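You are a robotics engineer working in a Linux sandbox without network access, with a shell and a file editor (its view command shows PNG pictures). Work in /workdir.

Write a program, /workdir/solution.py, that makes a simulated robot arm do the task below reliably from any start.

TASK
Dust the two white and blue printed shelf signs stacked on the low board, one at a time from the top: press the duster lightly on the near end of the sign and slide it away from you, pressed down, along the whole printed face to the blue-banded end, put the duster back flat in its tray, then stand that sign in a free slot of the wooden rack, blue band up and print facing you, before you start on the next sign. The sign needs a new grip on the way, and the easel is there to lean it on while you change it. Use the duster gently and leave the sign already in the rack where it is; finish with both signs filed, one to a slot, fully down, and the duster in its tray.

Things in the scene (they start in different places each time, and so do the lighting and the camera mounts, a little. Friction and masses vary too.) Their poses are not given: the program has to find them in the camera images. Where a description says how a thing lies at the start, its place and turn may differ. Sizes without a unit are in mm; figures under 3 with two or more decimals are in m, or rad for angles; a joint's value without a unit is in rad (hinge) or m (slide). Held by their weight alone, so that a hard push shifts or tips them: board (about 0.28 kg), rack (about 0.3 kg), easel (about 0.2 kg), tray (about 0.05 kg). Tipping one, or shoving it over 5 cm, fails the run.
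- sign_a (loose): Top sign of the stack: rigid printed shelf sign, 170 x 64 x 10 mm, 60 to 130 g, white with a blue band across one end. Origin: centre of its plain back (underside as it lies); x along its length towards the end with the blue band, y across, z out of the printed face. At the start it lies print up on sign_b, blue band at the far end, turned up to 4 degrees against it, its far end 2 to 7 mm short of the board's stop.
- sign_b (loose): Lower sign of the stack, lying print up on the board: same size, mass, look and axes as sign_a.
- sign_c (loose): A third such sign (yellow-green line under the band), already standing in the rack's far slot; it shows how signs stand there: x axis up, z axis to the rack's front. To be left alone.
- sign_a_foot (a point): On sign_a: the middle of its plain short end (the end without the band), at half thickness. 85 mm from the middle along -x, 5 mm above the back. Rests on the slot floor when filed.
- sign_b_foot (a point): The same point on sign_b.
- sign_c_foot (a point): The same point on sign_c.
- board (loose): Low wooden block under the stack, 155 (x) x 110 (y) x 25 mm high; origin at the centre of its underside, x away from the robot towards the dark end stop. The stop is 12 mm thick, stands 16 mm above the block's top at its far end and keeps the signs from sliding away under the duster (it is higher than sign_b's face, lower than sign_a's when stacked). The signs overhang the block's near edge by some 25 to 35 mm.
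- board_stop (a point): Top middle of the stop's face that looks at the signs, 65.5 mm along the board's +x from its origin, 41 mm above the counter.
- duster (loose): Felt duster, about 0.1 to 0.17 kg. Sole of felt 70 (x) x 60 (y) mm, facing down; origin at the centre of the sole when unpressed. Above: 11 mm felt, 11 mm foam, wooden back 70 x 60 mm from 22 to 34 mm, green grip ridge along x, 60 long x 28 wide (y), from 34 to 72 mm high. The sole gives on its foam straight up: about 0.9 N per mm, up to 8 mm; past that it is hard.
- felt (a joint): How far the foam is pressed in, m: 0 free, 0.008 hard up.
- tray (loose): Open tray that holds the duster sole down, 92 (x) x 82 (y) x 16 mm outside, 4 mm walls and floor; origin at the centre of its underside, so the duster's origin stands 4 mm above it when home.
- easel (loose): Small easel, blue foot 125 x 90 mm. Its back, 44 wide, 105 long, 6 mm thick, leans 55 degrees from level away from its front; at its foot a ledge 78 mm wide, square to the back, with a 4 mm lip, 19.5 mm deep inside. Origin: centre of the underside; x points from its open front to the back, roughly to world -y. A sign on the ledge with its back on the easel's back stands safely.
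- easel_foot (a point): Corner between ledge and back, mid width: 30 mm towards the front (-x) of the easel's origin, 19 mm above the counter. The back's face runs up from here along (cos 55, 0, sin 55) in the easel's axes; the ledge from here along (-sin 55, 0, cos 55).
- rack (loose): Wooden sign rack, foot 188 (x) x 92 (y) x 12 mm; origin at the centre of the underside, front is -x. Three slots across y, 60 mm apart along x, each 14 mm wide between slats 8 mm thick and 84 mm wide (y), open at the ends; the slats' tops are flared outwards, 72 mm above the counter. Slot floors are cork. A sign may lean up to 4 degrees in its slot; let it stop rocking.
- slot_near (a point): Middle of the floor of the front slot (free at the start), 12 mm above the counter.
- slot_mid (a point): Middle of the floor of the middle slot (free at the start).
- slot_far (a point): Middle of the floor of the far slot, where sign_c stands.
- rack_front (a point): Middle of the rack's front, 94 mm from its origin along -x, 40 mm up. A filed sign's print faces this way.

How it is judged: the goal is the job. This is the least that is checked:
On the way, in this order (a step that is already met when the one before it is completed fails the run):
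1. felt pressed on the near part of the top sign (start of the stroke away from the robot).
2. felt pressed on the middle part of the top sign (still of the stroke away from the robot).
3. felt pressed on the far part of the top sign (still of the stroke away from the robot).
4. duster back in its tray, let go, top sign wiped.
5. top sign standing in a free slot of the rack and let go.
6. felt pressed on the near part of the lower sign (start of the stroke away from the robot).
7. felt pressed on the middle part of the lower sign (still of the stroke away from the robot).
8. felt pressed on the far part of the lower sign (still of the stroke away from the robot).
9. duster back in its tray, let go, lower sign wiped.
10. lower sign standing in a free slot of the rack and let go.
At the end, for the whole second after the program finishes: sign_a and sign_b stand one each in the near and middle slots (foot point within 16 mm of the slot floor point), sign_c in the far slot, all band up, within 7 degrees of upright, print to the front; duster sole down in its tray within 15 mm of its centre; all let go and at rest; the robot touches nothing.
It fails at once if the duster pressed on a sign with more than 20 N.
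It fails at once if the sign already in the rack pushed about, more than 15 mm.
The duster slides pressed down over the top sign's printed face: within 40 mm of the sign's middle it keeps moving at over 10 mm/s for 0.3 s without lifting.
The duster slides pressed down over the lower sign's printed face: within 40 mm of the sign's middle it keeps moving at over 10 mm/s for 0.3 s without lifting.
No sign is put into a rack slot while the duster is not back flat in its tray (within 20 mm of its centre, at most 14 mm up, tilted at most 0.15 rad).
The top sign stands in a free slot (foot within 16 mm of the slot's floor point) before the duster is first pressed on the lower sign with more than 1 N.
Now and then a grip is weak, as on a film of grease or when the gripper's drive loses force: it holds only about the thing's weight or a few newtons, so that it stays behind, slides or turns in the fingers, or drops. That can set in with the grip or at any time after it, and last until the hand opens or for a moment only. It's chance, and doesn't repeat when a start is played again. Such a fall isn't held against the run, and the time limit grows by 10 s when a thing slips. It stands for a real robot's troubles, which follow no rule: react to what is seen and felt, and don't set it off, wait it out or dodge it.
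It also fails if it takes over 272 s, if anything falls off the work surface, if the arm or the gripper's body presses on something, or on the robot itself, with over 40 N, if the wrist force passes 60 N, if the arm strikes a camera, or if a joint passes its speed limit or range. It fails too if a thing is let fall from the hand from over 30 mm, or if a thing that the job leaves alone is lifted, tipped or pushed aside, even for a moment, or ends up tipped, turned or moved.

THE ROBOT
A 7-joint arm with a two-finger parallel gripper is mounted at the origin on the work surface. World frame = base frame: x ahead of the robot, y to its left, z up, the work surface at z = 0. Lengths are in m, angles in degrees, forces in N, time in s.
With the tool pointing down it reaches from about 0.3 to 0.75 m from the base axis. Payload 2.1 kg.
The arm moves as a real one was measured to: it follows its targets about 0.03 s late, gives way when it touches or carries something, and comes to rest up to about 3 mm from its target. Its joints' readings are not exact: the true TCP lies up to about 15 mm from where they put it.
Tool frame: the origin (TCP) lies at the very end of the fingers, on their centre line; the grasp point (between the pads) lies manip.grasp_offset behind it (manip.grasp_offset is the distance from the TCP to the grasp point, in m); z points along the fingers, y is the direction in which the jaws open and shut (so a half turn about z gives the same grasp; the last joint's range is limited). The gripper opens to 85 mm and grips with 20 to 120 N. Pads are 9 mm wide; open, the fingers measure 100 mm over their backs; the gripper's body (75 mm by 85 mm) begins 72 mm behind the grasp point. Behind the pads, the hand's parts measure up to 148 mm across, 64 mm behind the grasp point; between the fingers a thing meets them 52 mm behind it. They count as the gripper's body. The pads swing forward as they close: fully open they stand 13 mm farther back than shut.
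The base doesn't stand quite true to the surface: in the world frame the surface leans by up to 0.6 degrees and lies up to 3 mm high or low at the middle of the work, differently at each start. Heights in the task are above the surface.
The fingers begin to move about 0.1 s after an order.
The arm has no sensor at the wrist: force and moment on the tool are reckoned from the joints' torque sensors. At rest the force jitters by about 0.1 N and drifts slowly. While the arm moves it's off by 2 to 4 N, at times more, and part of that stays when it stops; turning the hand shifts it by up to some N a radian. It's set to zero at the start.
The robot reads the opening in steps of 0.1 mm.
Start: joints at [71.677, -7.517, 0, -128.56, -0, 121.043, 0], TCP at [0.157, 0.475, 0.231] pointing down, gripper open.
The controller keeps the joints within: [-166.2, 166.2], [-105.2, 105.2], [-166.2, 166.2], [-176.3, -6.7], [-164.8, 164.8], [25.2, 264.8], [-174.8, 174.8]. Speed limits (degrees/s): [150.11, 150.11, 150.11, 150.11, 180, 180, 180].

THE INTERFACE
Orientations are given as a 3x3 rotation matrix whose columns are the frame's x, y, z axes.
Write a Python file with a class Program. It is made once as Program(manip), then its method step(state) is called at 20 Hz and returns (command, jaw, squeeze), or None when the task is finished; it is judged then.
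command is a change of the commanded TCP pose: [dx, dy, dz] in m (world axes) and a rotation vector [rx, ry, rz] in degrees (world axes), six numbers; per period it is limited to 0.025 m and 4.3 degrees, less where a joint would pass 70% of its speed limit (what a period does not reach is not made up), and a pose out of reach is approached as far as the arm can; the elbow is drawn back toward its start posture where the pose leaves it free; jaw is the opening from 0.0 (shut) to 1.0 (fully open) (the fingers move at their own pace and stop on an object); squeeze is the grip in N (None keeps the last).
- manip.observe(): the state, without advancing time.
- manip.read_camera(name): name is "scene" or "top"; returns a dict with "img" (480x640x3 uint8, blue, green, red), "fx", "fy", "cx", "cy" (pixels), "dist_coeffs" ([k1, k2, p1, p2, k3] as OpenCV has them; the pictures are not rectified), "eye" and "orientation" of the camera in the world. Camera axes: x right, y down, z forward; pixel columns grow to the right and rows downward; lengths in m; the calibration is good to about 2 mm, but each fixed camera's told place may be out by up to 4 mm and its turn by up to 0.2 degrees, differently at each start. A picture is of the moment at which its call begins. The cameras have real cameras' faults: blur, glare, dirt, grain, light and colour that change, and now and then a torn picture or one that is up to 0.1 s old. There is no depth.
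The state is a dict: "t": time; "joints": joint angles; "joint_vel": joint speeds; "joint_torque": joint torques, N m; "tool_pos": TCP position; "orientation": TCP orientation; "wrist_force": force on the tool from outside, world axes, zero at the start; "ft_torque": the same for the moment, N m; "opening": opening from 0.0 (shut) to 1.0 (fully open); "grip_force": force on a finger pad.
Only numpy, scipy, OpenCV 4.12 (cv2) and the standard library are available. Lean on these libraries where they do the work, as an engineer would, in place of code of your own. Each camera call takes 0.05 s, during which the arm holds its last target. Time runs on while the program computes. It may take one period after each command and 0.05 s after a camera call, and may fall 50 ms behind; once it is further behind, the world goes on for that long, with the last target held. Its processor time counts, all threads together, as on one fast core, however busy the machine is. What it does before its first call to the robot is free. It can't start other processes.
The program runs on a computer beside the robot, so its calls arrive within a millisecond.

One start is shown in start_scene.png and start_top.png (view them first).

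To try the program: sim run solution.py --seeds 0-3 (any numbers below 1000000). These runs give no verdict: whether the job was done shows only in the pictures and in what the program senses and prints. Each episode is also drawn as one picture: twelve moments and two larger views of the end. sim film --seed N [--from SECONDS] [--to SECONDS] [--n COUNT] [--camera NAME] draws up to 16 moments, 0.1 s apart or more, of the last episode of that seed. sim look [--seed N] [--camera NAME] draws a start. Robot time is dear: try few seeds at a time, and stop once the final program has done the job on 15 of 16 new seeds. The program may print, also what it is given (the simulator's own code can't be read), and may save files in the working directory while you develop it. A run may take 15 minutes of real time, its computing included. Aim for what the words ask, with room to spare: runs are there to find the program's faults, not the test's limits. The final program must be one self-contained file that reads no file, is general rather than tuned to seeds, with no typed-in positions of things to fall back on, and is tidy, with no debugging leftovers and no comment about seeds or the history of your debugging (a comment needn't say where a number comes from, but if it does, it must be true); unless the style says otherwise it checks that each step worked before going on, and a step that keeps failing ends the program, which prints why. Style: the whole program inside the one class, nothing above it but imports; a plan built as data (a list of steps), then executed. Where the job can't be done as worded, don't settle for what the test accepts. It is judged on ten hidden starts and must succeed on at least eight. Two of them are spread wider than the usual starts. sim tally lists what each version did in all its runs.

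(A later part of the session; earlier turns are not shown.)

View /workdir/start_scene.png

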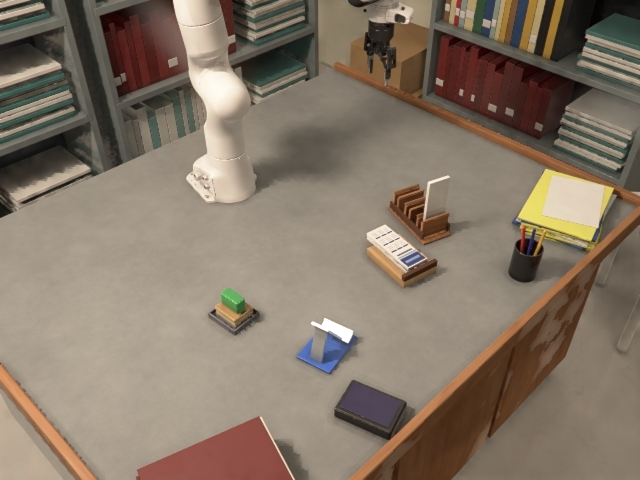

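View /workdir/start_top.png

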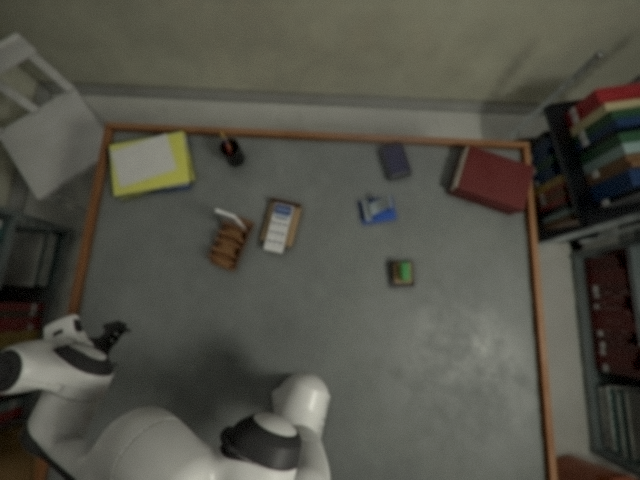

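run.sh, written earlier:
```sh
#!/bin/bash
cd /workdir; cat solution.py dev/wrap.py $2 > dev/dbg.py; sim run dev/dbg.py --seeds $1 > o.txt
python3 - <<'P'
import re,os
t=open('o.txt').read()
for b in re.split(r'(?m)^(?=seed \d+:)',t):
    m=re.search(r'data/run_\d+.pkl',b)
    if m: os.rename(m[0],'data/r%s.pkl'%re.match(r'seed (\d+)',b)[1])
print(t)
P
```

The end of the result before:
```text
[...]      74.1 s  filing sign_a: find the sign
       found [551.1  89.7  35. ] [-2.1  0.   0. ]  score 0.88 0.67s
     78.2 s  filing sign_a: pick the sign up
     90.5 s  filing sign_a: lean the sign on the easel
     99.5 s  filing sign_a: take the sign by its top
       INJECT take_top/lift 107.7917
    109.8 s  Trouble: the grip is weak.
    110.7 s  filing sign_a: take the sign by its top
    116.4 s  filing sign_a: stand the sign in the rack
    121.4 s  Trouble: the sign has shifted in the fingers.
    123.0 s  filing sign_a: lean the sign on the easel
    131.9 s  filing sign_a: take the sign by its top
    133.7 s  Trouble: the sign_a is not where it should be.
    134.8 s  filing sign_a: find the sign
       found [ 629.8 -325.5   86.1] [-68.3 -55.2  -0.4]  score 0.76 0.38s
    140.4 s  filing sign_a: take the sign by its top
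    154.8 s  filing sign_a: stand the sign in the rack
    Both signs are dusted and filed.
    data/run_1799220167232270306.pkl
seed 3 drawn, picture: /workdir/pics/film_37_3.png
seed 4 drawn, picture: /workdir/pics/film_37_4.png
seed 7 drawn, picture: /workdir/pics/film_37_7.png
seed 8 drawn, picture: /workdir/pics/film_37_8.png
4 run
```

```bash
cd /workdir; for s in 3 4 7 8; do cp data/r$s.pkl data/rel/b$s.pkl; done; python3 dev/lg.py 3 136 137.2 2; python3 dev/lg.py 7 62 63.5 2; python3 dev/lg.py 8 107.6 110 3;  python3 dev/lg.py 8 115 121 6; python3 dev/show.py 8 100 165; python3 - <<'E'
import pickle,numpy as np
np.set_printoptions(precision=0,suppress=True)
for s in (3,4,7,8):
    L=pickle.load(open(f'data/r{s}.pkl','rb'))[0];Q=np.array([l[1]['joints'] for l in L]);print(s,Q.min(0),Q.max(0));p=0
    for l in L:
        v=abs(l[1]['joint_vel'])/[150,150,150,150,180,180,180]
        if v.max()>.6 and l[1]['t']>p+1: p=l[1]['t'];print('  ',p,l[0],v.argmax(),l[1]['joints'])
E
```

View /workdir/pics/show.png

View /workdir/pics/film_37_3.png

```text
136.04 op/grasp/grasp/fingers [ 436.7 -235.9  135.4] [0.2 0.1 0.2] F [ 0.  -1.9 -2. ] g 34.0 0.0
136.14 op/grasp/grasp/fingers [ 436.6 -235.9  135.4] [0.2 0.  0.3] F [ 0.1 -1.9 -1.8] g 19.2 0.0
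136.24 op/grasp/grasp/fingers [ 436.6 -236.   135.5] [0.2 0.  0.4] F [ 0.2 -2.2 -0.9] g 8.6 36.5
136.34 op/grasp/grasp/fingers [ 436.7 -236.   135.5] [ 0.2 -0.   0.4] F [ 0.1 -1.5 -1.8] g 8.6 36.4
136.44 take_top/lift/move [ 436.7 -236.   135.5] [ 0.3  0.2 -0.1] F [ 0.3 -1.6 -1.3] g 8.6 36.4
136.54 take_top/lift/move [ 436.5 -236.1  135.5] [ 0.5  1.6 -2.6] F [ 0.8 -1.  -1.7] g 9.7 5.3
136.64 take_top/lift/move [ 436.6 -237.3  136.4] [ 1.4  3.1 -6.6] F [ 0.2 -0.5 -2.5] g 9.7 4.9
136.74 take_top/lift/move [ 436.  -240.8  141.1] [ 1.9  3.4 -8.3] F [ 0.6 -1.2 -1.9] g 9.7 4.2
136.84 take_top/lift/move [ 434.6 -245.7  149. ] [ 1.6  2.2 -7.1] F [ 1.3 -1.8 -3.5] g 9.7 3.2
136.94 take_top/lift/move [ 433.1 -249.8  156.4] [ 1.   1.2 -5.1] F [ 0.3 -2.3 -3.5] g 9.6 4.6
137.04 take_top/lift/move [ 432.2 -252.4  161.3] [ 0.7  0.3 -3.2] F [ 1.2 -2.  -2.5] g 6.7 0.0
137.14 back_off [ 431.8 -253.9  164.1] [ 1.3  2.  -5.1] F [ 0.8 -1.9 -3.3] g 0.0 0.0
62.02 ter/grasp/grasp/settle [ 558.9 -105.    17.7] [-0.3  0.6  1.1] F [-2.7 -1.3 -2.3] g 85.0 0.0
62.12 ter/grasp/grasp/settle [ 559.  -105.1   17.5] [-0.2  0.5  0.9] F [-2.8 -1.2 -2.3] g 85.0 0.0
62.23 ter/grasp/grasp/settle [ 559.2 -105.5   17.3] [-0.   0.1  0.7] F [-2.6 -1.1 -1.9] g 85.0 0.0
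62.33 er/grasp/grasp/fingers [ 559.2 -105.7   17. ] [-0.  -0.1  0.3] F [-2.6 -1.5 -2.6] g 85.0 0.0
62.42 er/grasp/grasp/fingers [ 559.2 -105.6   16.8] [-0.   0.1  0.2] F [-2.4 -1.3 -2.7] g 79.1 0.0
62.52 er/grasp/grasp/fingers [ 559.2 -105.5   16.8] [-0.1  0.1  0.1] F [-2.4 -1.5 -2.4] g 64.2 0.0
62.62 er/grasp/grasp/fingers [ 559.4 -105.5   17. ] [0.1 0.1 0.4] F [-2.7 -1.2 -1.9] g 58.3 39.6
62.73 take_duster/lift/move [ 559.4 -105.5   17. ] [0.1 0.1 0.3] F [-3.2 -1.4 -0.9] g 58.3 39.8
62.83 take_duster/lift/move [ 559.4 -105.5   16.9] [ 0.2  0.1 -0.6] F [-2.6 -1.7 -2.1] g 59.4 10.0
62.92 take_duster/lift/move [ 559.4 -105.5   17. ] [ 0.2  0.1 -3.1] F [-2.8 -1.7 -2.7] g 59.4 7.7
63.02 take_duster/lift/move [ 560.3 -105.7   18.7] [ 1.1 -0.1 -5.9] F [-2.5 -0.9 -3. ] g 59.4 6.4
63.12 take_duster/lift/move [ 561.6 -106.1   23.5] [ 2.4 -0.4 -7.6] F [-2.7  0.  -2.3] g 59.4 5.9
63.23 take_duster/lift/move [ 561.5 -106.1   30.4] [ 2.2 -0.4 -8.3] F [-3.3 -1.3 -2.3] g 59.3 6.5
63.33 take_duster/lift/move [ 561.2 -106.5   38.7] [ 2.  -0.9 -8. ] F [-2.  -2.9 -0.7] g 55.1 0.1
63.42 back_off [ 561.2 -106.8   47.2] [ 3.5  0.9 -4.7] F [-2.3 -2.7 -0.7] g 31.8 0.2
107.64 take_top/lift/move [ 647.6 -362.4  157.7] [-1.2  2.7 -3.4] F [-2.5  5.  -3.1] g 8.9 36.6
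107.79 take_top/lift/move [ 649.4 -366.9  165.4] [-0.6  1.1 -1.2] F [-1.6  3.5 -1.6] g 8.9 36.6
107.94 take_top/lift/move [ 650.3 -368.5  168.2] [ 0.1 -0.   0.8] F [-1.3  3.5 -2.6] g 14.5 0.3
108.09 ake_top/lift/feel/feel [ 650.  -367.7  167.3] [ 0.8 -1.6  4.3] F [-1.8  2.9 -1.3] g 15.7 0.0
108.24 ake_top/lift/feel/feel [ 649.  -365.   161.5] [ 0.7 -1.2  2.8] F [-2.   2.8 -0.3] g 15.7 0.0
108.39 ake_top/lift/feel/feel [ 649.2 -363.6  158.6] [ 1.1 -0.2  0.8] F [-1.6  0.9  2.9] g 6.7 34.4
108.54 _top/lift/release/wait [ 648.9 -363.2  158.9] [0.8 0.1 1.1] F [-1.9  2.8  0.4] g 6.7 34.2
108.69 p/lift/release/fingers [ 648.9 -363.2  158.9] [0.8 0.1 1.1] F [-1.8  2.6  0.6] g 6.7 34.2
108.84 p/lift/release/fingers [ 648.5 -363.6  158.4] [ 0.4 -0.3  0.6] F [-1.7  2.1 -0.1] g 27.5 0.0
108.99 p/lift/release/fingers [ 648.4 -363.6  158.4] [ 0.3 -0.3  0.6] F [-1.5  2.3 -0.1] g 34.9 0.0
109.14 _top/lift/release/move [ 648.4 -363.6  158.4] [ 0.9  0.5 -0.1] F [-1.4  2.2 -0.2] g 34.9 0.0
109.29 _top/lift/release/move [ 647.7 -365.7  159.3] [ 5.2  6.1 -6.7] F [-1.   4.  -1.2] g 34.9 0.0
109.44 _top/lift/release/move [ 640.7 -377.1  171. ] [ 7.6  8.6 -8.6] F [-0.8  5.6 -1.6] g 34.9 0.0
109.59 _top/lift/release/move [ 628.1 -393.5  187.7] [ 3.   4.4 -3.7] F [-1.7  3.1 -2.5] g 34.9 0.0
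109.74 _top/lift/release/move [ 622.1 -401.9  196.9] [-0.2  0.1  1.4] F [-2.1  3.1 -2.4] g 34.9 0.0
109.89 back_off [ 622.  -402.5  196.4] [ 2.2  3.3 -2.8] F [-1.2  4.2 -3.9] g 34.9 0.0
115.03 op/grasp/grasp/fingers [ 651.2 -362.8  158.5] [-0.4 -0.1  0.1] F [-1.3  5.9 -2.7] g 40.0 0.0
115.33 op/grasp/grasp/fingers [ 651.4 -362.5  158.4] [-0.2  0.1 -0. ] F [-1.4  5.7 -2.9] g 11.8 0.0
115.63 take_top/lift/move [ 651.6 -362.6  158.5] [-0.4  0.8 -1.3] F [-1.7  5.7 -2.3] g 6.8 34.2
115.93 take_top/lift/move [ 655.2 -369.   170.4] [-0.4  3.5 -5.7] F [-0.3  4.4 -4.2] g 6.8 34.2
116.23 take_top/lift/move [ 658.7 -378.6  187.4] [ 0.3  0.7 -0.9] F [-0.6  4.8 -1.1] g 6.8 34.2
116.53 file/travel/move [ 659.3 -379.4  188.8] [ 0.9  0.1 -7.3] F [-0.8  5.  -3.1] g 6.8 34.2
116.83 file/travel/move [ 660.1 -379.7  225.9] [  1.7  -0.3 -11.1] F [ 0.   4.5 -2.9] g 6.8 34.2
117.13 file/travel/move [ 659.2 -379.8  248.1] [ 0.8 -0.4 -0.7] F [-1.9  4.5 -3.1] g 6.8 34.2
117.43 file/travel/move [ 659.3 -376.8  247.4] [ 2.1 -5.  -1.1] F [-1.9  3.9 -3. ] g 6.8 34.2
117.73 file/travel/move [ 654.9 -350.8  246. ] [  3.3 -12.8   1.7] F [-2.5  2.5 -3.1] g 6.8 34.2
118.03 file/travel/move [ 645.4 -291.8  234. ] [  4.7 -21.2   0.1] F [-1.2  2.  -3.9] g 6.8 34.2
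118.33 file/travel/move [ 630.9 -201.1  245.3] [  6.  -27.1  -2.6] F [-1.2  1.4 -2.2] g 6.8 34.2
118.63 file/travel/move [612.  -89.  253.4] [  5.7 -28.7  -0.3] F [ 0.1  0.5 -4.8] g 6.8 34.2
118.93 file/travel/move [591.6  28.2 240.8] [  3.9 -26.3   5.6] F [ 0.8  2.6 -1.4] g 6.8 34.2
119.23 file/travel/move [575.5 132.1 243.7] [  4.2 -22.1  -5.1] F [ 0.1  0.8 -2.9] g 6.8 34.2
119.53 file/travel/move [559.9 211.4 254.8] [  0.3 -14.5  -2.3] F [ 0.6  0.6 -2.7] g 6.8 34.2
119.83 file/travel/move [552.9 258.  258.4] [-0.5 -6.2 -1.2] F [ 0.5  1.8 -4.2] g 6.8 34.2
120.13 file/travel/move [550.9 273.2 259.4] [-0.9 -1.3 -0.8] F [ 1.6 -0.  -3.8] g 6.8 34.2
120.43 file/travel/move [551.4 273.6 257.7] [-0.4 -1.1  5.6] F [ 1.2  0.1 -2.9] g 6.8 34.2
120.73 file/look/settle/wait [552.1 273.5 246.9] [ 0.3 -1.2 -2.4] F [ 1.2  0.5 -3.6] g 6.8 34.2
104.6 take_top    sight [ 0.2 -0.2] -> [ 0.  -0.1]
104.6 take_top  fit easel [-0.3 -0.4  0. ] [0.  0.  0.1] 0.06s
104.6 take_top  fit sign_a [-0.2  2.  -0.5] [-0.  -0.3 -0. ] 0.04s
104.6 take_top confirm sign_a 0.66
107.1 take_top grasp sign_a 8.9 36.7 [-1.3  5.7 -1.9] [-62.5  49.9  24.  -73.6  33.2 107.  -67.4]
108.4 take_top feel True left 25.0
112.7 take_top    sight [ 0.2 -0.2] -> [ 0.1 -0.1]
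112.7 take_top  fit easel [-1.3  0.   0. ] [ 0.   0.  -0.1] 0.08s
112.7 take_top  fit sign_a [-0.2  1.6 -0.5] [0.  1.2 0. ] 0.05s
112.7 take_top confirm sign_a 0.51
115.5 take_top grasp sign_a 6.8 34.2 [-1.6  5.8 -2.5] [-66.8  47.9  26.2 -79.3  42.3 111.2 -72.4]
121.4 file    sight [-0.5  0.1] -> [-0.3 -0. ]
121.4 file  fit rack [-0.3  0.4  0. ] [ 0.   0.  -0.1] 0.11s
121.4 file  choose sign_a [-26.8  -0.9  -0.1] [0.1 0.2 0.1] score 0.89 0.31s
127.3 lean    sight [0.3 0. ] -> [0.2 0. ]
127.3 lean  choose sign_a [-20.4  -5.3  -0.5] [ 0.1 -0.1  1.2] score 0.68 0.20s
130.6 lean feel False left 1.5
133.7 take_top    sight [ 0.1 -0.1] -> [ 0.1 -0.1]
133.7 take_top  fit easel [-0.1 -0.2  0. ] [ 0.   0.  -0.4] 0.07s
133.7 take_top  fit sign_a [-0.3  2.9  0.4] [-0.  -0.2  0. ] 0.05s
133.7 take_top confirm sign_a 0.47
140.4 find  choose easel [ 0.2  0.  -0. ] [0.  0.  0.1] score 0.64 0.16s
140.4 find  choose sign_a [-2.2  4.5 -1.4] [-0.3  0.   0. ] score 0.76 3.61s
140.4 find  choose sign_a [0. 0. 0.] [-0. -0. -0.] score 0.76 0.38s
151.4 take_top    sight [ 0.1 -0. ] -> [ 0. -0.]
151.4 take_top  fit easel [-0.2  0.1  0. ] [ 0.   0.  -0.2] 0.07s
151.4 take_top  fit sign_a [-0.1  0.7  0.1] [ 0. -0.  0.] 0.04s
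151.4 take_top confirm sign_a 0.62
153.9 take_top grasp sign_a 8.9 36.5 [-1.9  3.8 -0. ] [-57.5  47.9  17.  -74.9  39.2 106.9 -69.2]
159.7 file    sight [-0.4 -0.1] -> [-0.3 -0.1]
159.7 file  fit rack [ 0.2 -0.2  0. ] [0. 0. 0.] 0.12s
159.7 file  choose sign_a [-0.1 -0.9  0.6] [ 0.   1.6 -0.3] score 0.92 0.30s
162.7 file feel True left 35.2
164.2 file    sight [-0.4 -0.1] -> [-0.4 -0.1]
164.2 file  fit rack [ 0.1 -0.1  0. ] [0. 0. 0.] 0.10s
164.2 file  choose sign_a [ 0.2 -0.9  0.7] [-0.   0.6 -0.1] score 0.92 0.29s
3 [ -51.  -30.  -41. -164.  -57.   99.  -81.] [  72.   32.   42. -103.   36.  166.  146.]
4 [ -67.  -17.  -26. -144.  -67.   81. -140.] [ 72.  52.  40. -51.  38. 157. 127.]
7 [ -59.  -68. -121. -164.  -68.   89.  -70.] [ 83.  33.  45. -80.  67. 177. 147.]
   88.625 return_duster/travel/move 2 [  65.  -13.  -93. -145.   12.  157.   81.]
8 [ -71.  -37.  -53. -153.  -95.   89. -116.] [ 72.  54.  59. -54.  63. 168. 136.]
   148.0833 take_top/travel/move 1 [  18.  -10.  -50. -140.   38.  129.  -83.]
```

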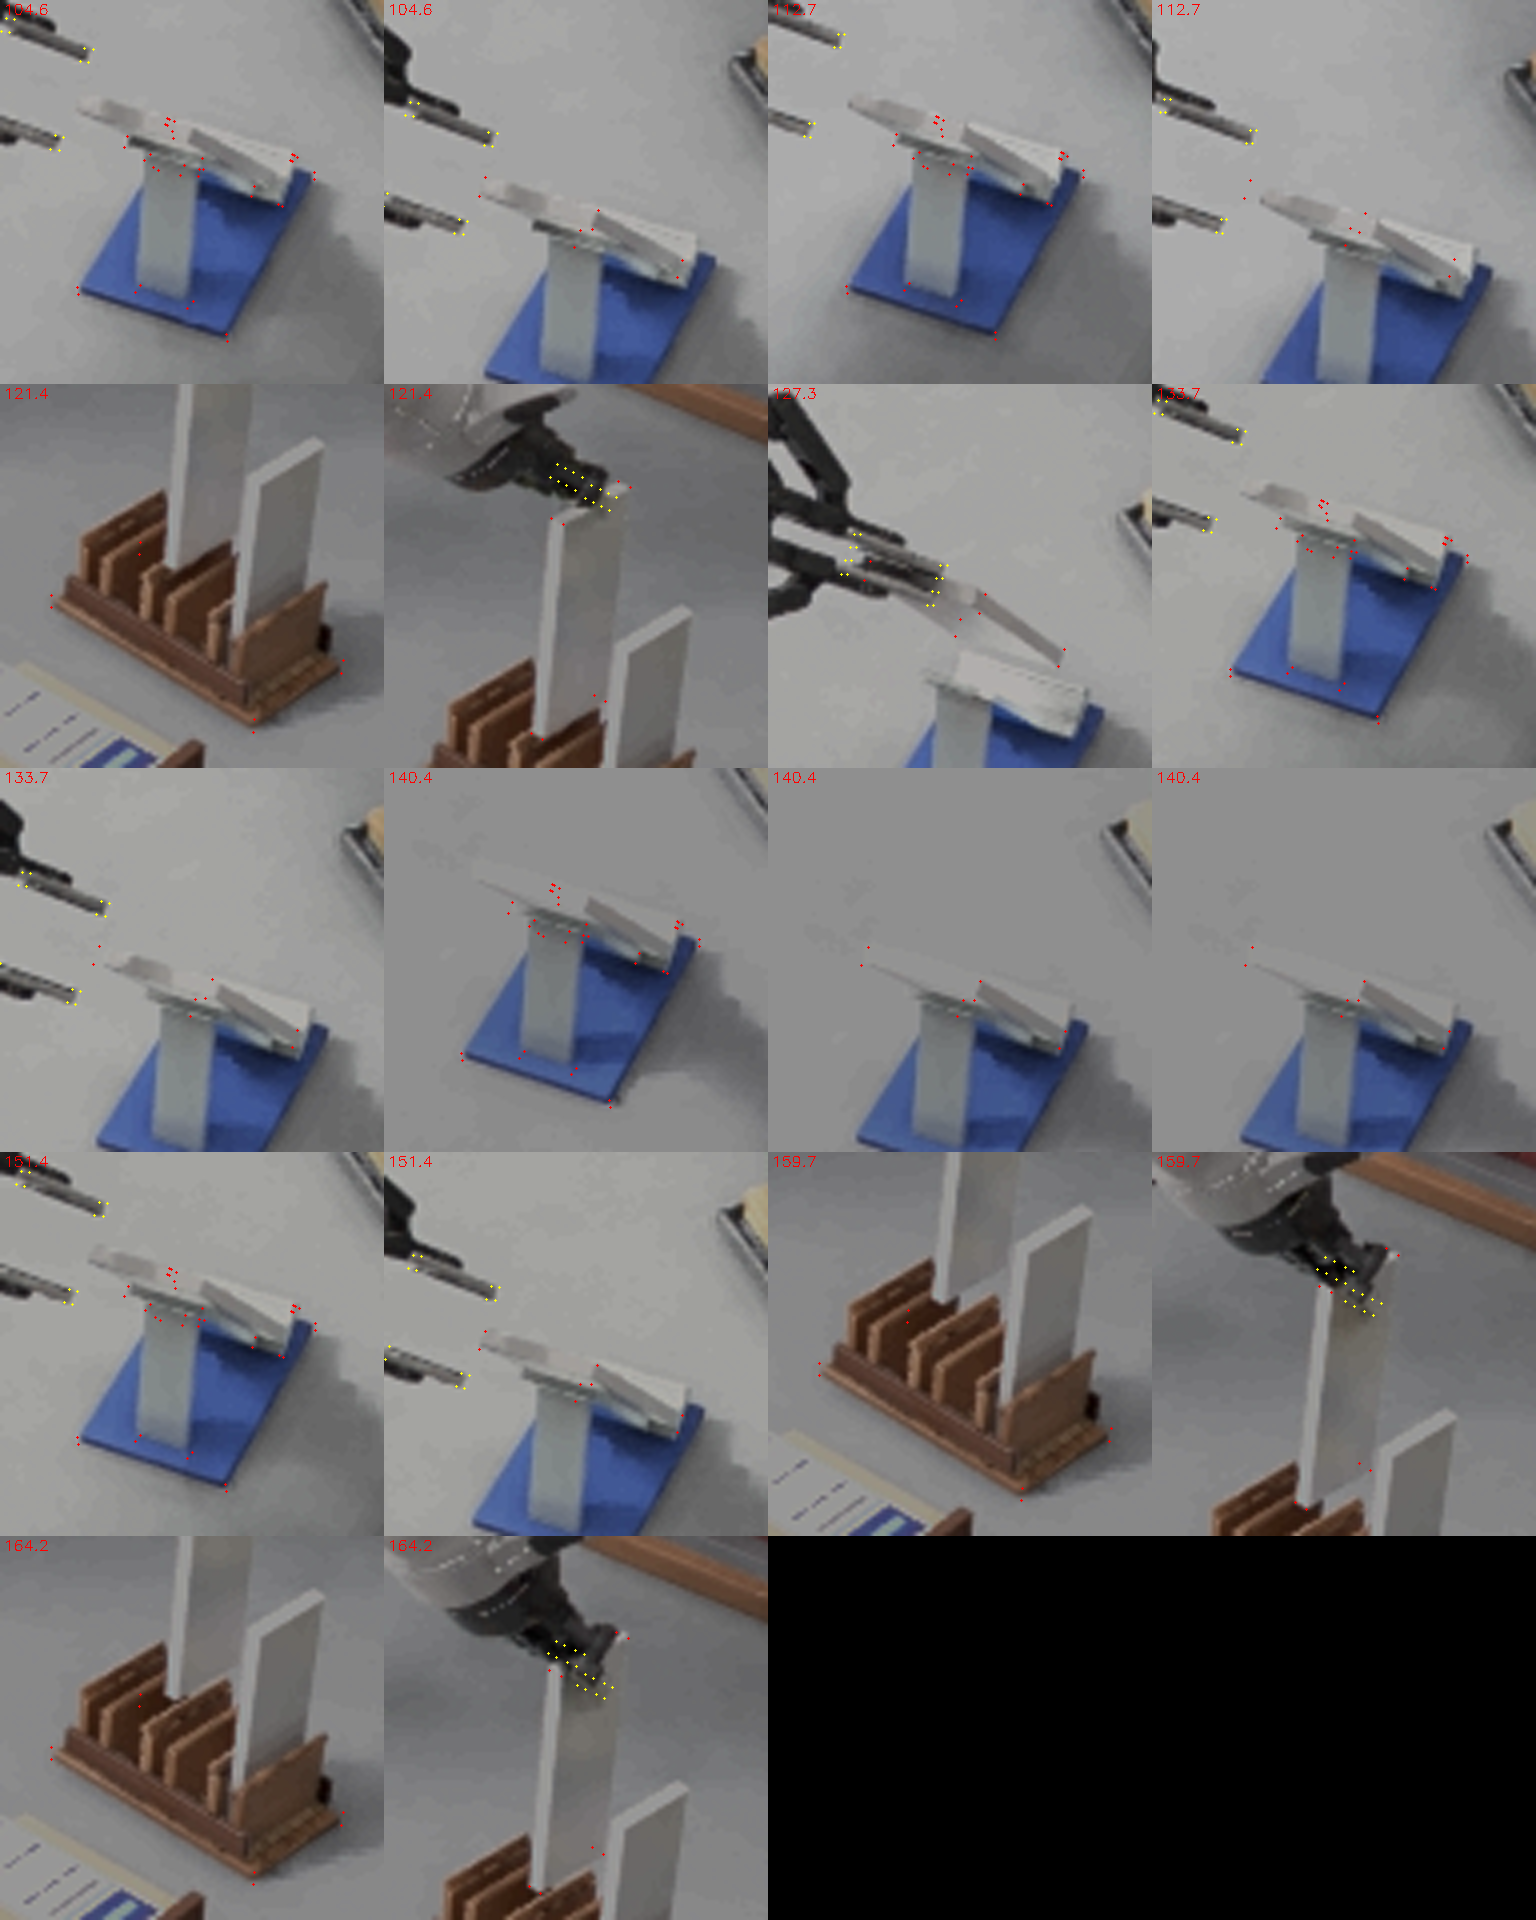

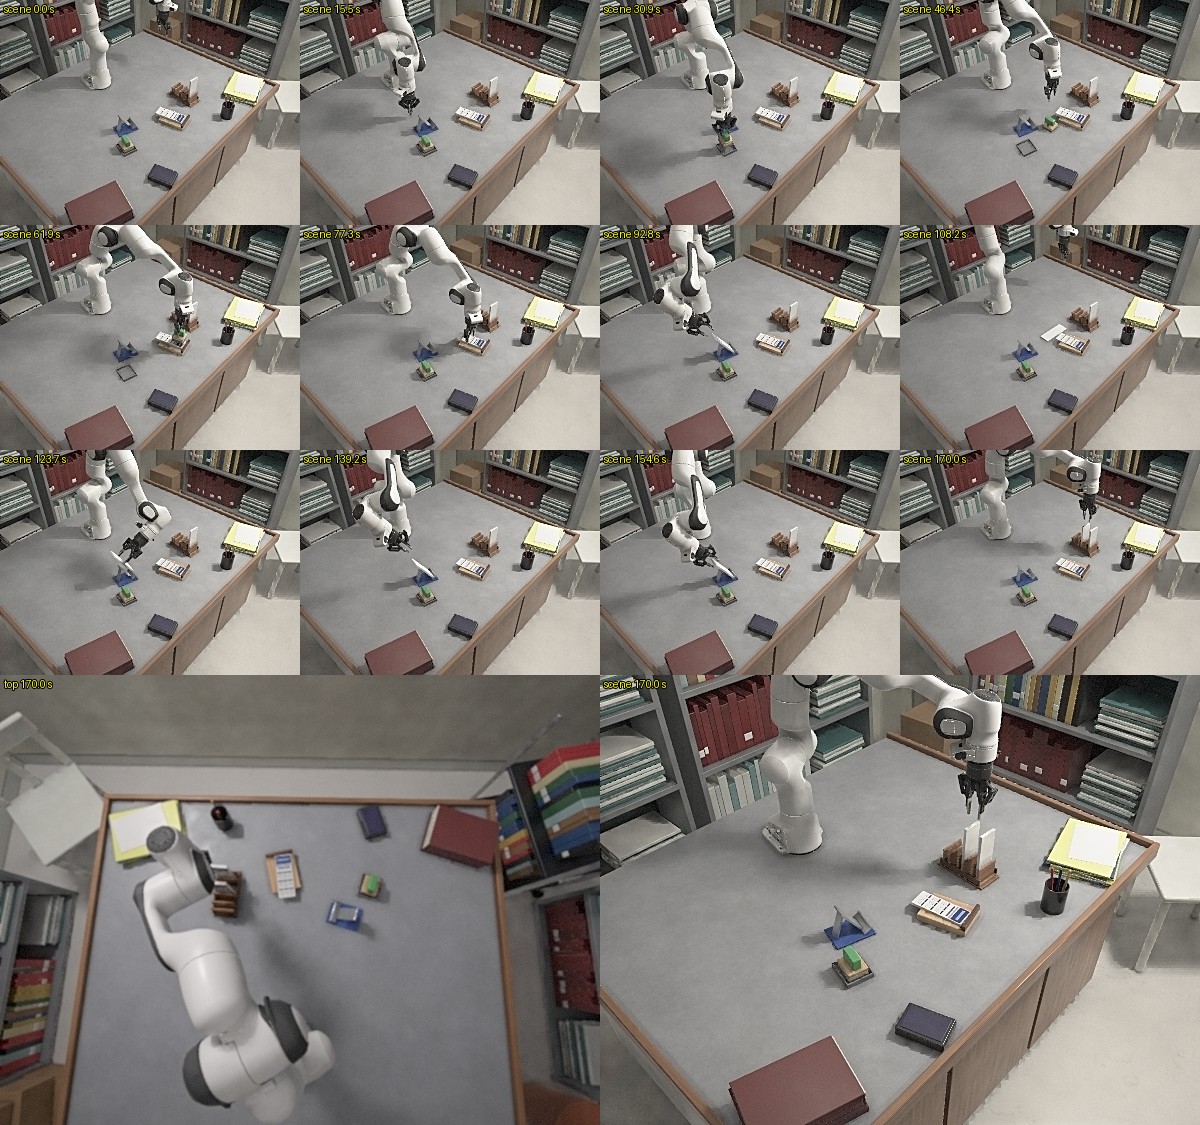

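```bash
cd /workdir; PYTHONPATH=dev python3 - <<'E'
from ed import *
section('    def lift(','    def release','''    def lift(self, shift):
        """Lift the thing just gripped; if the pads lose their force or it slides to their tips, set it down again."""
        name, start, rest = self.held, self.aim, self.things[self.held]
        unsure = 0
        for command in self.move(self.pose(shift) @ start, speed=0.07):
            yield command
            firm = self.state["grip_force"] > 0.55 * self.SQUEEZE and self.gap() > self.held_gap - 0.001
            unsure = 0 if firm else unsure + 1
            if unsure == 3:
                yield from self.move(start, speed=0.05)
                yield from self.release()
                self.things[name] = rest
                raise RuntimeError("the grip is weak")

''')
edit('''        pushes, lags = [], []
        for aim in self.steady(goal, speed):
            yield from self.send(aim)
            pushes.append(-self.force() @ heading)
            lags.append(self.difference(aim, self.tool())[:3] @ heading)
''','''        pushes, lags, trim = [], [], 0.0
        for aim in self.steady(goal, speed):
            yield from self.send(aim, trim)
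            error = self.difference(aim, self.tool())
            pushes.append(-self.force() @ heading)
            lags.append(error[:3] @ heading)
            error[:3] -= lags[-1] * heading
            trim = 0.12 * error * (pushes[-1] - pushes[0] < 3)  # keeps to the line while nothing pushes back
''','''            yield from self.move(foot_at(0.07, aside), speed=0.08)
            yield from self.settle()
''','''            yield from self.move(foot_at(0.082, aside), speed=0.08)
            yield from self.settle()
''','foot_at(0.085, aside)','foot_at(0.09, aside)',
'schedule=(1.5, 1, 1, 0, 0, 0), accept','schedule=(1.5, 1.5, 1, 1, 0, 0, 0, 0), accept',
'self.bodies(), name) > 0.5\n','self.bodies(), name) > 0.45\n')
E
time dev/run.sh 20-23 | grep -v "calibration at\|survey\|s  dusting\|s  filing\|data/"; for s in 20 21 22 23; do echo == $s; python3 dev/show.py $s 23 999| cut -c1-110 | grep "file\|stroke\|top confirm"; done
```

```text
seed 20: ran (173.31 s, 11.61 s of it while the program computed)
  peaks (forces smoothed over 0.04 s; joint_speed as a share of its limit): {'wrist_N': 8.55, 'joint_speed': 0.52}
  printed:
     77.2 s  Trouble: the grip is weak.
    150.0 s  Trouble: the grip is weak.
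    168.2 s  finish: check the result
       final [0.77, 0.79, 0.78, 0.79]
       moved {'rack': 0.8, 'sign_c': 1.2, 'board': 0.2, 'easel': 2.4, 'tray': 0.5}
    Both signs are dusted and filed.
seed 21: ran (159.63 s, 10.73 s of it while the program computed)
  peaks (forces smoothed over 0.04 s; joint_speed as a share of its limit): {'wrist_N': 7.08, 'joint_speed': 0.52}
  printed:
    154.7 s  finish: check the result
       final [0.83, 0.82, 0.82, 0.71]
       moved {'rack': 0.4, 'sign_c': 0.7, 'board': 1.1, 'easel': 0.9, 'tray': 0.5}
    Both signs are dusted and filed.
seed 22: ran (156.58 s, 11.63 s of it while the program computed)
  peaks (forces smoothed over 0.04 s; joint_speed as a share of its limit): {'wrist_N': 7.59, 'joint_speed': 0.54}
  printed:
    151.4 s  finish: check the result
       final [0.71, 0.71, 0.82, 0.76]
       moved {'rack': 0.5, 'sign_c': 0.9, 'board': 1.2, 'easel': 0.4, 'tray': 0.4}
    Both signs are dusted and filed.
seed 23: ran (164.67 s, 11.27 s of it while the program computed)
  peaks (forces smoothed over 0.04 s; joint_speed as a share of its limit): {'wrist_N': 7.91, 'joint_speed': 0.52}
  printed:
     15.0 s  Trouble: no surface was felt.
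    159.9 s  finish: check the result
       final [0.86, 0.89, 0.85, 0.78]
       moved {'rack': 0.7, 'sign_c': 3.0, 'board': 0.5, 'easel': 1.5, 'tray': 0.0}
    Both signs are dusted and filed.
seed 20 drawn, picture: /workdir/pics/film_41_20.png
seed 21 drawn, picture: /workdir/pics/film_41_21.png
seed 22 drawn, picture: /workdir/pics/film_41_22.png
seed 23 drawn, picture: /workdir/pics/film_41_23.png
4 run

== 20
39.8 dust stroke Fz 5.2 6.1 6.9 depth [4.6 4.6] endF [-3.8  0.3  6.1]
72.5 take_top confirm sign_a 0.91
79.3 take_top confirm sign_a 0.90
88.5 file    sight [-0.2  0.6] -> [-0.1  0.3]
88.5 file  fit rack [0.1 0.  0. ] [0. 0. 0.] 0.08s
88.5 file  choose sign_a [0.4 0.6 1.2] [ 0.   0.2 -0.3] score 0.95 0.26s
92.6 file feel False left 1.8
93.5 file feel True left 6.7
95.5 file    sight [-0.1  0.4] -> [-0.1  0.3]
95.5 file  choose sign_a [ 0.5 -0.8 -0.4] [-0.   0.4 -0.2] score 0.85 0.17s
95.5 file confirm sign_a 0.85
113.1 dust stroke Fz 4.8 5.5 6.7 depth [4.5 4.4] endF [-2.5 -1.1  5.2]
145.3 take_top confirm sign_b 0.90
152.1 take_top confirm sign_b 0.91
161.0 file    sight [-0.   0.2] -> [-0.   0.1]
161.0 file  fit rack [-0.1  0.3  0. ] [ 0.   0.  -0.1] 0.10s
161.0 file  choose sign_b [0.2 0.5 1. ] [-0.   0.2 -0.4] score 0.96 0.26s
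165.2 file feel False left 1.3
166.1 file feel True left 5.7
168.2 file    sight [-0.1  0.2] -> [-0.1  0.1]
168.2 file  choose sign_b [ 0.9 -0.4 -0.4] [-0.  -0.1 -0.4] score 0.84 0.16s
168.2 file confirm sign_b 0.84
== 21
40.0 dust stroke Fz 2.8 4.3 5.7 depth [4.6 4.7] endF [0.  0.6 3.9]
72.4 take_top confirm sign_a 0.93
81.8 file    sight [ 0.1 -0.1] -> [ 0.  -0.1]
81.8 file  fit rack [0.1 0.1 0. ] [ 0.   0.  -0.1] 0.07s
81.8 file  choose sign_a [-0.6 -1.  -0.3] [ 0.  -0.3  0.1] score 0.92 0.24s
85.9 file feel False left 2.0
86.4 file feel True left 13.0
88.5 file    sight [-0.1  0. ] -> [-0. -0.]
88.5 file  choose sign_a [-1.6 -4.1 -0.4] [ 0.  -0.1 -0.5] score 0.95 0.15s
88.5 file confirm sign_a 0.95
106.6 dust stroke Fz 2.4 3.8 6.1 depth [4.4 4.5] endF [-1.3  0.1  2.6]
138.3 take_top confirm sign_b 0.94
147.8 file    sight [-0.1  0. ] -> [-0.  0.]
147.8 file  fit rack [-0.  0.  0.] [ 0.  0. -0.] 0.08s
147.8 file  choose sign_b [ 0.2  0.2 -0.2] [ 0.  -0.   0.2] score 0.96 0.23s
152.0 file feel False left 1.5
152.7 file feel True left 10.2
154.7 file    sight [-0.1 -0.1] -> [-0.1 -0.1]
154.7 file  choose sign_b [-0.3 -1.2 -1.1] [ 0.   0.2 -0.1] score 0.85 0.14s
154.7 file confirm sign_b 0.85
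== 22
40.4 dust stroke Fz 3.1 4.4 5.7 depth [4.3 4.5] endF [-1.2  0.5  3.9]
71.0 take_top confirm sign_a 0.95
80.2 file    sight [-0.3  0. ] -> [-0.1  0. ]
80.2 file  fit rack [-0.3  0.   0. ] [ 0.   0.  -0.1] 0.09s
80.2 file  choose sign_a [-2.1 -4.3  0.9] [-0.   0.4 -0.3] score 0.92 0.35s
84.6 file feel False left 2.2
85.3 file feel True left 12.1
87.3 file    sight [-0.3  0. ] -> [-0.2 -0. ]
87.3 file  choose sign_a [-1.7  0.8 -0.8] [ 0.   0.5 -0.4] score 0.68 0.20s
87.3 file confirm sign_a 0.68
104.3 dust stroke Fz 4.2 5.3 6.5 depth [4.6 4.8] endF [-1.9 -0.3  4.2]
135.2 take_top confirm sign_b 0.94
144.4 file    sight [-0.1 -0.1] -> [-0.1 -0.1]
144.4 file  fit rack [0.1 0.2 0. ] [ 0.   0.  -0.1] 0.09s
144.4 file  choose sign_b [-1.1 -2.7  0.8] [ 0.   0.1 -0.1] score 0.94 0.35s
148.6 file feel False left 1.3
149.4 file feel True left 9.2
151.4 file    sight [-0.2 -0. ] -> [-0.2 -0. ]
151.4 file  choose sign_b [-1.2  2.8 -0.4] [ 0.   0.1 -0.4] score 0.67 0.21s
151.4 file confirm sign_b 0.67
== 23
45.0 dust stroke Fz 2.7 4.1 5.8 depth [4.4 4.5] endF [-1.9  0.2  3.4]
77.2 take_top confirm sign_a 0.95
86.6 file    sight [0.3 0.5] -> [0.  0.2]
86.6 file  fit rack [0.  0.3 0. ] [0. 0. 0.] 0.08s
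86.6 file  choose sign_a [-0.7 -0.9 -0.4] [0. 0. 0.] score 0.99 0.25s
90.6 file feel False left 1.8
91.5 file feel True left 6.8
93.6 file    sight [-0.   0.4] -> [-0.   0.2]
93.6 file  choose sign_a [-0.1 -0.6 -0.8] [-0.  -0.2 -0.2] score 0.97 0.15s
93.6 file confirm sign_a 0.97
111.0 dust stroke Fz 3.0 4.0 4.9 depth [4.6 4.7] endF [-1.4 -1.1  3. ]
143.2 take_top confirm sign_b 0.94
152.8 file    sight [-0.2  0.2] -> [-0.1  0.1]
152.8 file  fit rack [-0.1  0.2  0. ] [ 0.   0.  -0.2] 0.08s
152.8 file  choose sign_b [-0.4 -0.3  0. ] [-0.   0.1 -0. ] score 0.98 0.26s
156.9 file feel False left 1.9
157.8 file feel True left 7.1
159.9 file    sight [-0.1  0.1] -> [-0.   0.1]
159.9 file  choose sign_b [-0.5 -1.  -0.4] [ 0.   0.  -0.4] score 0.97 0.16s
159.9 file confirm sign_b 0.97

real	3m23.343s
user	0m0.062s
sys	0m0.021s
```

```bash
cd /workdir; python3 dev/lg.py 23 12.5 16 2; python3 dev/show.py 23 1 40; python3 dev/lg.py 20 74.4 76 3; python3 dev/lg.py 21 85.7 86.8 1
```

View /workdir/pics/film_41_23.png

```text
12.62 calibrate_at/feel/feel [578.7  -8.1  62.5] [0.1 0.4 1.5] F [-3.9 -2.9  0.7] g 0.0 0.0
12.72 calibrate_at/feel/feel [578.6  -8.   62.1] [0.1 0.5 2.6] F [-3.9 -2.9  1.2] g 0.0 0.0
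12.82 calibrate_at/feel/feel [578.7  -8.2  60.5] [0.1 0.2 2.5] F [-4.4 -2.6  0.4] g 0.0 0.0
12.92 calibrate_at/feel/feel [578.8  -8.4  58.5] [0.3 0.1 2. ] F [-4.8 -2.8  0.1] g 0.0 0.0
13.02 calibrate_at/feel/feel [578.8  -8.3  57. ] [0.3 0.1 2. ] F [-4.3 -2.7  0.4] g 0.0 0.0
13.12 calibrate_at/feel/feel [578.7  -8.3  55.9] [0.1 0.1 2.3] F [-4.7 -2.1  0.1] g 0.0 0.0
13.22 calibrate_at/feel/feel [578.6  -8.4  54.4] [0.1 0.1 2.3] F [-4.7 -2.3  0.6] g 0.0 0.0
13.32 calibrate_at/feel/feel [578.6  -8.4  52.8] [0.1 0.  2.2] F [-4.4 -2.8  0.1] g 0.0 0.0
13.42 calibrate_at/feel/feel [578.6  -8.4  51.3] [0.1 0.  2.1] F [-4.9 -3.8  0.3] g 0.0 0.0
13.52 calibrate_at/feel/feel [578.6  -8.4  49.9] [0.1 0.1 2.2] F [-5.1 -3.8  0. ] g 0.0 0.0
13.62 calibrate_at/feel/feel [578.6  -8.4  48.5] [0.1 0.  2.3] F [-5.  -3.6 -0.5] g 0.0 0.0
13.72 calibrate_at/feel/feel [578.6  -8.5  47. ] [ 0.  -0.   2.2] F [-5.2 -3.9 -0.9] g 0.0 0.0
13.82 calibrate_at/feel/feel [578.6  -8.5  45.5] [ 0.  -0.   2.2] F [-4.5 -4.1 -0.7] g 0.0 0.0
13.92 calibrate_at/feel/feel [578.6  -8.4  44. ] [0.  0.  2.2] F [-5.  -4.9 -0.8] g 0.0 0.0
14.02 calibrate_at/feel/feel [578.6  -8.4  42.6] [ 0.  -0.   2.2] F [-4.8 -5.4 -0.6] g 0.0 0.0
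14.12 calibrate_at/feel/feel [578.6  -8.5  41.1] [ 0.  -0.   2.2] F [-4.9 -4.6 -0.5] g 0.0 0.0
14.22 calibrate_at/feel/feel [578.6  -8.5  39.6] [ 0.  -0.   2.2] F [-5.1 -4.4 -1. ] g 0.0 0.0
14.32 calibrate_at/feel/feel [578.6  -8.4  38.1] [0.  0.  2.2] F [-5.2 -3.8 -0.8] g 0.0 0.0
14.42 calibrate_at/feel/feel [578.6  -8.5  36.7] [ 0.  -0.   2.2] F [-5.2 -3.6 -0.8] g 0.0 0.0
14.52 calibrate_at/feel/feel [578.6  -8.5  35.2] [ 0.  -0.   2.2] F [-4.9 -3.   0.1] g 0.0 0.0
14.62 calibrate_at/feel/feel [578.6  -8.4  33.7] [ 0.  -0.   2.2] F [-4.9 -2.7 -0.2] g 0.0 0.0
14.72 calibrate_at/feel/feel [578.6  -8.5  32.3] [-0.  -0.   2.2] F [-4.8 -3.  -1. ] g 0.0 0.0
14.82 calibrate_at/feel/feel [578.6  -8.5  30.8] [-0.  -0.   2.2] F [-4.1 -3.4 -0.3] g 0.0 0.0
14.92 calibrate_at/feel/feel [578.5  -8.5  29.3] [-0.  -0.   2.2] F [-3.7 -3.2 -0.4] g 0.0 0.0
15.02 back_off [578.5  -8.4  27.8] [-0.1  0.  -1.4] F [-3.3 -3.6 -0.7] g 0.0 0.0
15.12 back_off [579.1  -8.5  28.5] [ 0.4 -0.  -6.5] F [-3.4 -3.7 -2.2] g 0.0 0.0
15.22 back_off [580.5  -8.4  34.5] [ 1.8  0.1 -6.2] F [-3.  -2.7 -1.3] g 13.4 0.1
15.32 back_off [580.1  -8.4  42.3] [ 1.3  0.2 -4.1] F [-3.9 -2.3  0.4] g 17.0 0.0
15.42 back_off [579.9  -8.7  48.3] [ 1.1  0.  -3.8] F [-4.2 -2.7  0.9] g 17.0 0.0
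15.52 back_off [579.7  -8.7  52.9] [ 0.9  0.  -5. ] F [-4.8 -2.1  0.7] g 17.0 0.0
15.62 back_off [579.8  -8.7  58.2] [ 0.9  0.1 -5.3] F [-5.5 -2.4 -0.3] g 17.0 0.0
15.72 back_off/wait [579.9  -8.7  64.5] [ 1.   0.1 -1.9] F [-5.7 -2.1 -0.5] g 17.0 0.0
15.82 back_off/wait [579.6  -8.8  68.4] [0.7 0.1 2.1] F [-5.9 -3.3 -0.1] g 17.0 0.0
15.92 librate_at/travel/move [579.1  -8.8  67.5] [0.2 0.2 1.1] F [-5.7 -3.8 -0.7] g 17.0 0.0
7.0 calibrate_at    sight [-4.1  8.1] -> [0.  0.1]
9.3 calibrate_at feel True left 35.8
9.3 calibrate_at    sight [13.] -> [0.]
12.4 calibrate_at    sight [10.1 -8.9] -> [0.8 0.1]
15.0 calibrate_at feel False left 1.5
17.6 calibrate_at    sight [ 0.6 -0.1] -> [ 0.3 -0. ]
19.1 calibrate_at feel True left 18.9
19.1 calibrate_at    sight [-0.9] -> [-0.]
22.0 calibrate_at    sight [1.4 0.1] -> [0.4 0. ]
23.5 calibrate_at feel True left 18.2
23.5 calibrate_at    sight [0.2] -> [0.]
27.2 calibrate_at    sight [-1.4 -0. ] -> [-0.1  0. ]
28.9 calibrate_at feel True left 18.2
28.9 calibrate_at    sight [-0.5] -> [-0.1]
29.5 measure_lying  choose sign_a [-0.4 -2.3  0. ] [0.  0.  0.9] score 0.91 0.21s
29.5 measure_lying confirm sign_a 0.91
32.1 take_duster    sight [ 0.5 -1. ] -> [ 0.2 -0.9]
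32.1 take_duster  choose duster [-0.1  0.   0. ] [0. 0. 0.] score 0.83 0.16s
32.1 take_duster confirm duster 0.83
34.6 take_duster grasp duster 26.7 36.6 [-1.7 -3.2  0.4] [ -29.3   25.     1.2 -114.5   -1.5  140.   -26.5]
39.0 dust    sight [ 0.6 -0.5] -> [ 0.4 -0.4]
39.0 dust  choose duster [ 0.5 -0.1 -0.3] [ 0.  -0.6  0. ] score 0.76 0.36s
74.41 rasp/grasp/settle/wait [ 427.9 -402.8  135.2] [ 0.5 -0.5 -0.5] F [ 3.8 -3.9  2.9] g 40.0 0.0
74.56 rasp/grasp/settle/wait [ 427.9 -402.8  135.4] [ 0.5 -0.5 -0.2] F [ 3.2 -3.8  2.9] g 40.0 0.0
74.71 top/grasp/grasp/settle [ 428.1 -402.6  135.4] [ 0.7 -0.3 -0.2] F [ 3.7 -3.8  2.5] g 40.0 0.0
74.86 op/grasp/grasp/fingers [ 427.7 -402.5  135.6] [ 0.3 -0.1 -0. ] F [ 3.6 -3.4  2.3] g 40.0 0.0
75.01 op/grasp/grasp/fingers [ 427.6 -402.4  135.7] [ 0.2 -0.1  0.1] F [ 3.8 -3.2  2.3] g 26.6 0.0
75.16 op/grasp/grasp/fingers [ 427.7 -402.3  136.2] [0.3 0.1 0.6] F [ 3.6 -3.   2.2] g 8.7 36.0
75.31 take_top [ 427.6 -402.2  136.1] [0.2 0.1 0.5] F [ 3.9 -2.7  3. ] g 8.7 36.1
75.46 take_top [ 427.5 -402.2  136.2] [ 0.5  1.3 -1.5] F [ 3.9 -2.3  2.3] g 9.9 3.8
75.61 take_top/lift/move [ 427.4 -402.9  137. ] [0.2 0.  0.4] F [ 4.2 -2.3  2.1] g 9.9 3.1
75.76 take_top/lift/move [ 427.3 -402.5  136.8] [-0.2 -0.1  1.1] F [ 4.2 -3.4  2. ] g 9.9 3.1
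75.91 _top/lift/release/wait [ 427.2 -402.   136.1] [-0.2  0.3  0.5] F [ 4.2 -2.9  2.1] g 9.9 3.1
85.72 file/feel/feel [408.3 364.8 168.6] [0.  0.  3.3] F [ 1.4  0.7 -1.7] g 8.3 40.8
85.77 file/feel/feel [408.3 364.8 167.4] [0.  0.  3.3] F [ 0.8  0.2 -1. ] g 8.3 40.8
85.82 file/feel/feel [408.3 364.8 166.2] [0.  0.  3.3] F [-0.1  0.6 -1.1] g 8.3 40.8
85.87 file/feel/feel [408.3 364.8 164.9] [0. 0. 3.] F [ 0.2  0.3 -0.8] g 8.3 40.8
85.92 file/feel/feel [408.3 364.8 163.7] [0.  0.  2.8] F [ 0.1  0.8 -1. ] g 8.3 40.8
85.97 file/feel/feel [408.3 364.8 162.7] [0.  0.  2.8] F [ 0.   0.3 -0.8] g 8.3 40.8
86.02 file/feel/feel [408.3 364.8 161.7] [0.  0.  2.8] F [ 0.1  0.7 -0.8] g 8.3 40.8
86.07 file/feel/feel [408.3 364.8 160.8] [0.  0.  2.9] F [-0.   0.9 -0.9] g 8.3 40.8
86.12 file/feel/feel [408.3 364.8 159.9] [0. 0. 3.] F [ 0.2  1.  -0.6] g 8.3 40.8
86.17 file/feel/feel [408.3 364.8 158.9] [0. 0. 3.] F [ 0.3  1.3 -0.6] g 8.3 40.8
86.22 file/feel/feel [408.2 364.8 157.9] [ 0. -0.  3.] F [ 0.6  1.7 -0.6] g 8.3 40.8
86.27 file/feel/feel [408.3 364.8 156.9] [0. 0. 3.] F [ 0.6  1.5 -0.4] g 8.3 40.8
86.32 file/feel/feel [408.3 364.8 155.9] [0.1 0.  3. ] F [0.8 0.7 4.3] g 8.3 41.6
86.37 file/feel/feel [408.7 364.8 155.9] [0.5 0.  1. ] F [0.2 0.9 2.9] g 8.3 41.2
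86.42 file/release/wait [408.8 364.7 155.9] [ 0.6 -0.1  1. ] F [0.2 1.  1.8] g 8.3 41.2
86.47 file/release/wait [408.8 364.8 156. ] [0.5 0.  1.1] F [0.2 0.8 1.3] g 8.3 41.1
86.52 file/release/wait [408.7 364.9 156. ] [0.4 0.1 1.1] F [0.  0.6 1.5] g 8.3 41.1
86.57 file/release/fingers [408.6 364.9 156. ] [0.4 0.2 1.1] F [-0.   0.8  1.5] g 8.3 41.1
86.62 file/release/fingers [408.7 364.9 156. ] [0.4 0.1 1.1] F [0.1 0.7 1.4] g 8.3 41.1
86.67 file/release/fingers [408.7 364.8 156. ] [0.5 0.1 1.1] F [-0.   0.9  1.2] g 8.3 41.0
86.72 file/release/fingers [408.7 364.8 155.9] [0.5 0.  1.1] F [ 0.1  1.1 -0.3] g 14.2 0.0
86.77 file/release/fingers [408.7 364.8 155.9] [0.5 0.  1. ] F [ 0.1  1.3 -0.2] g 21.7 0.0
```

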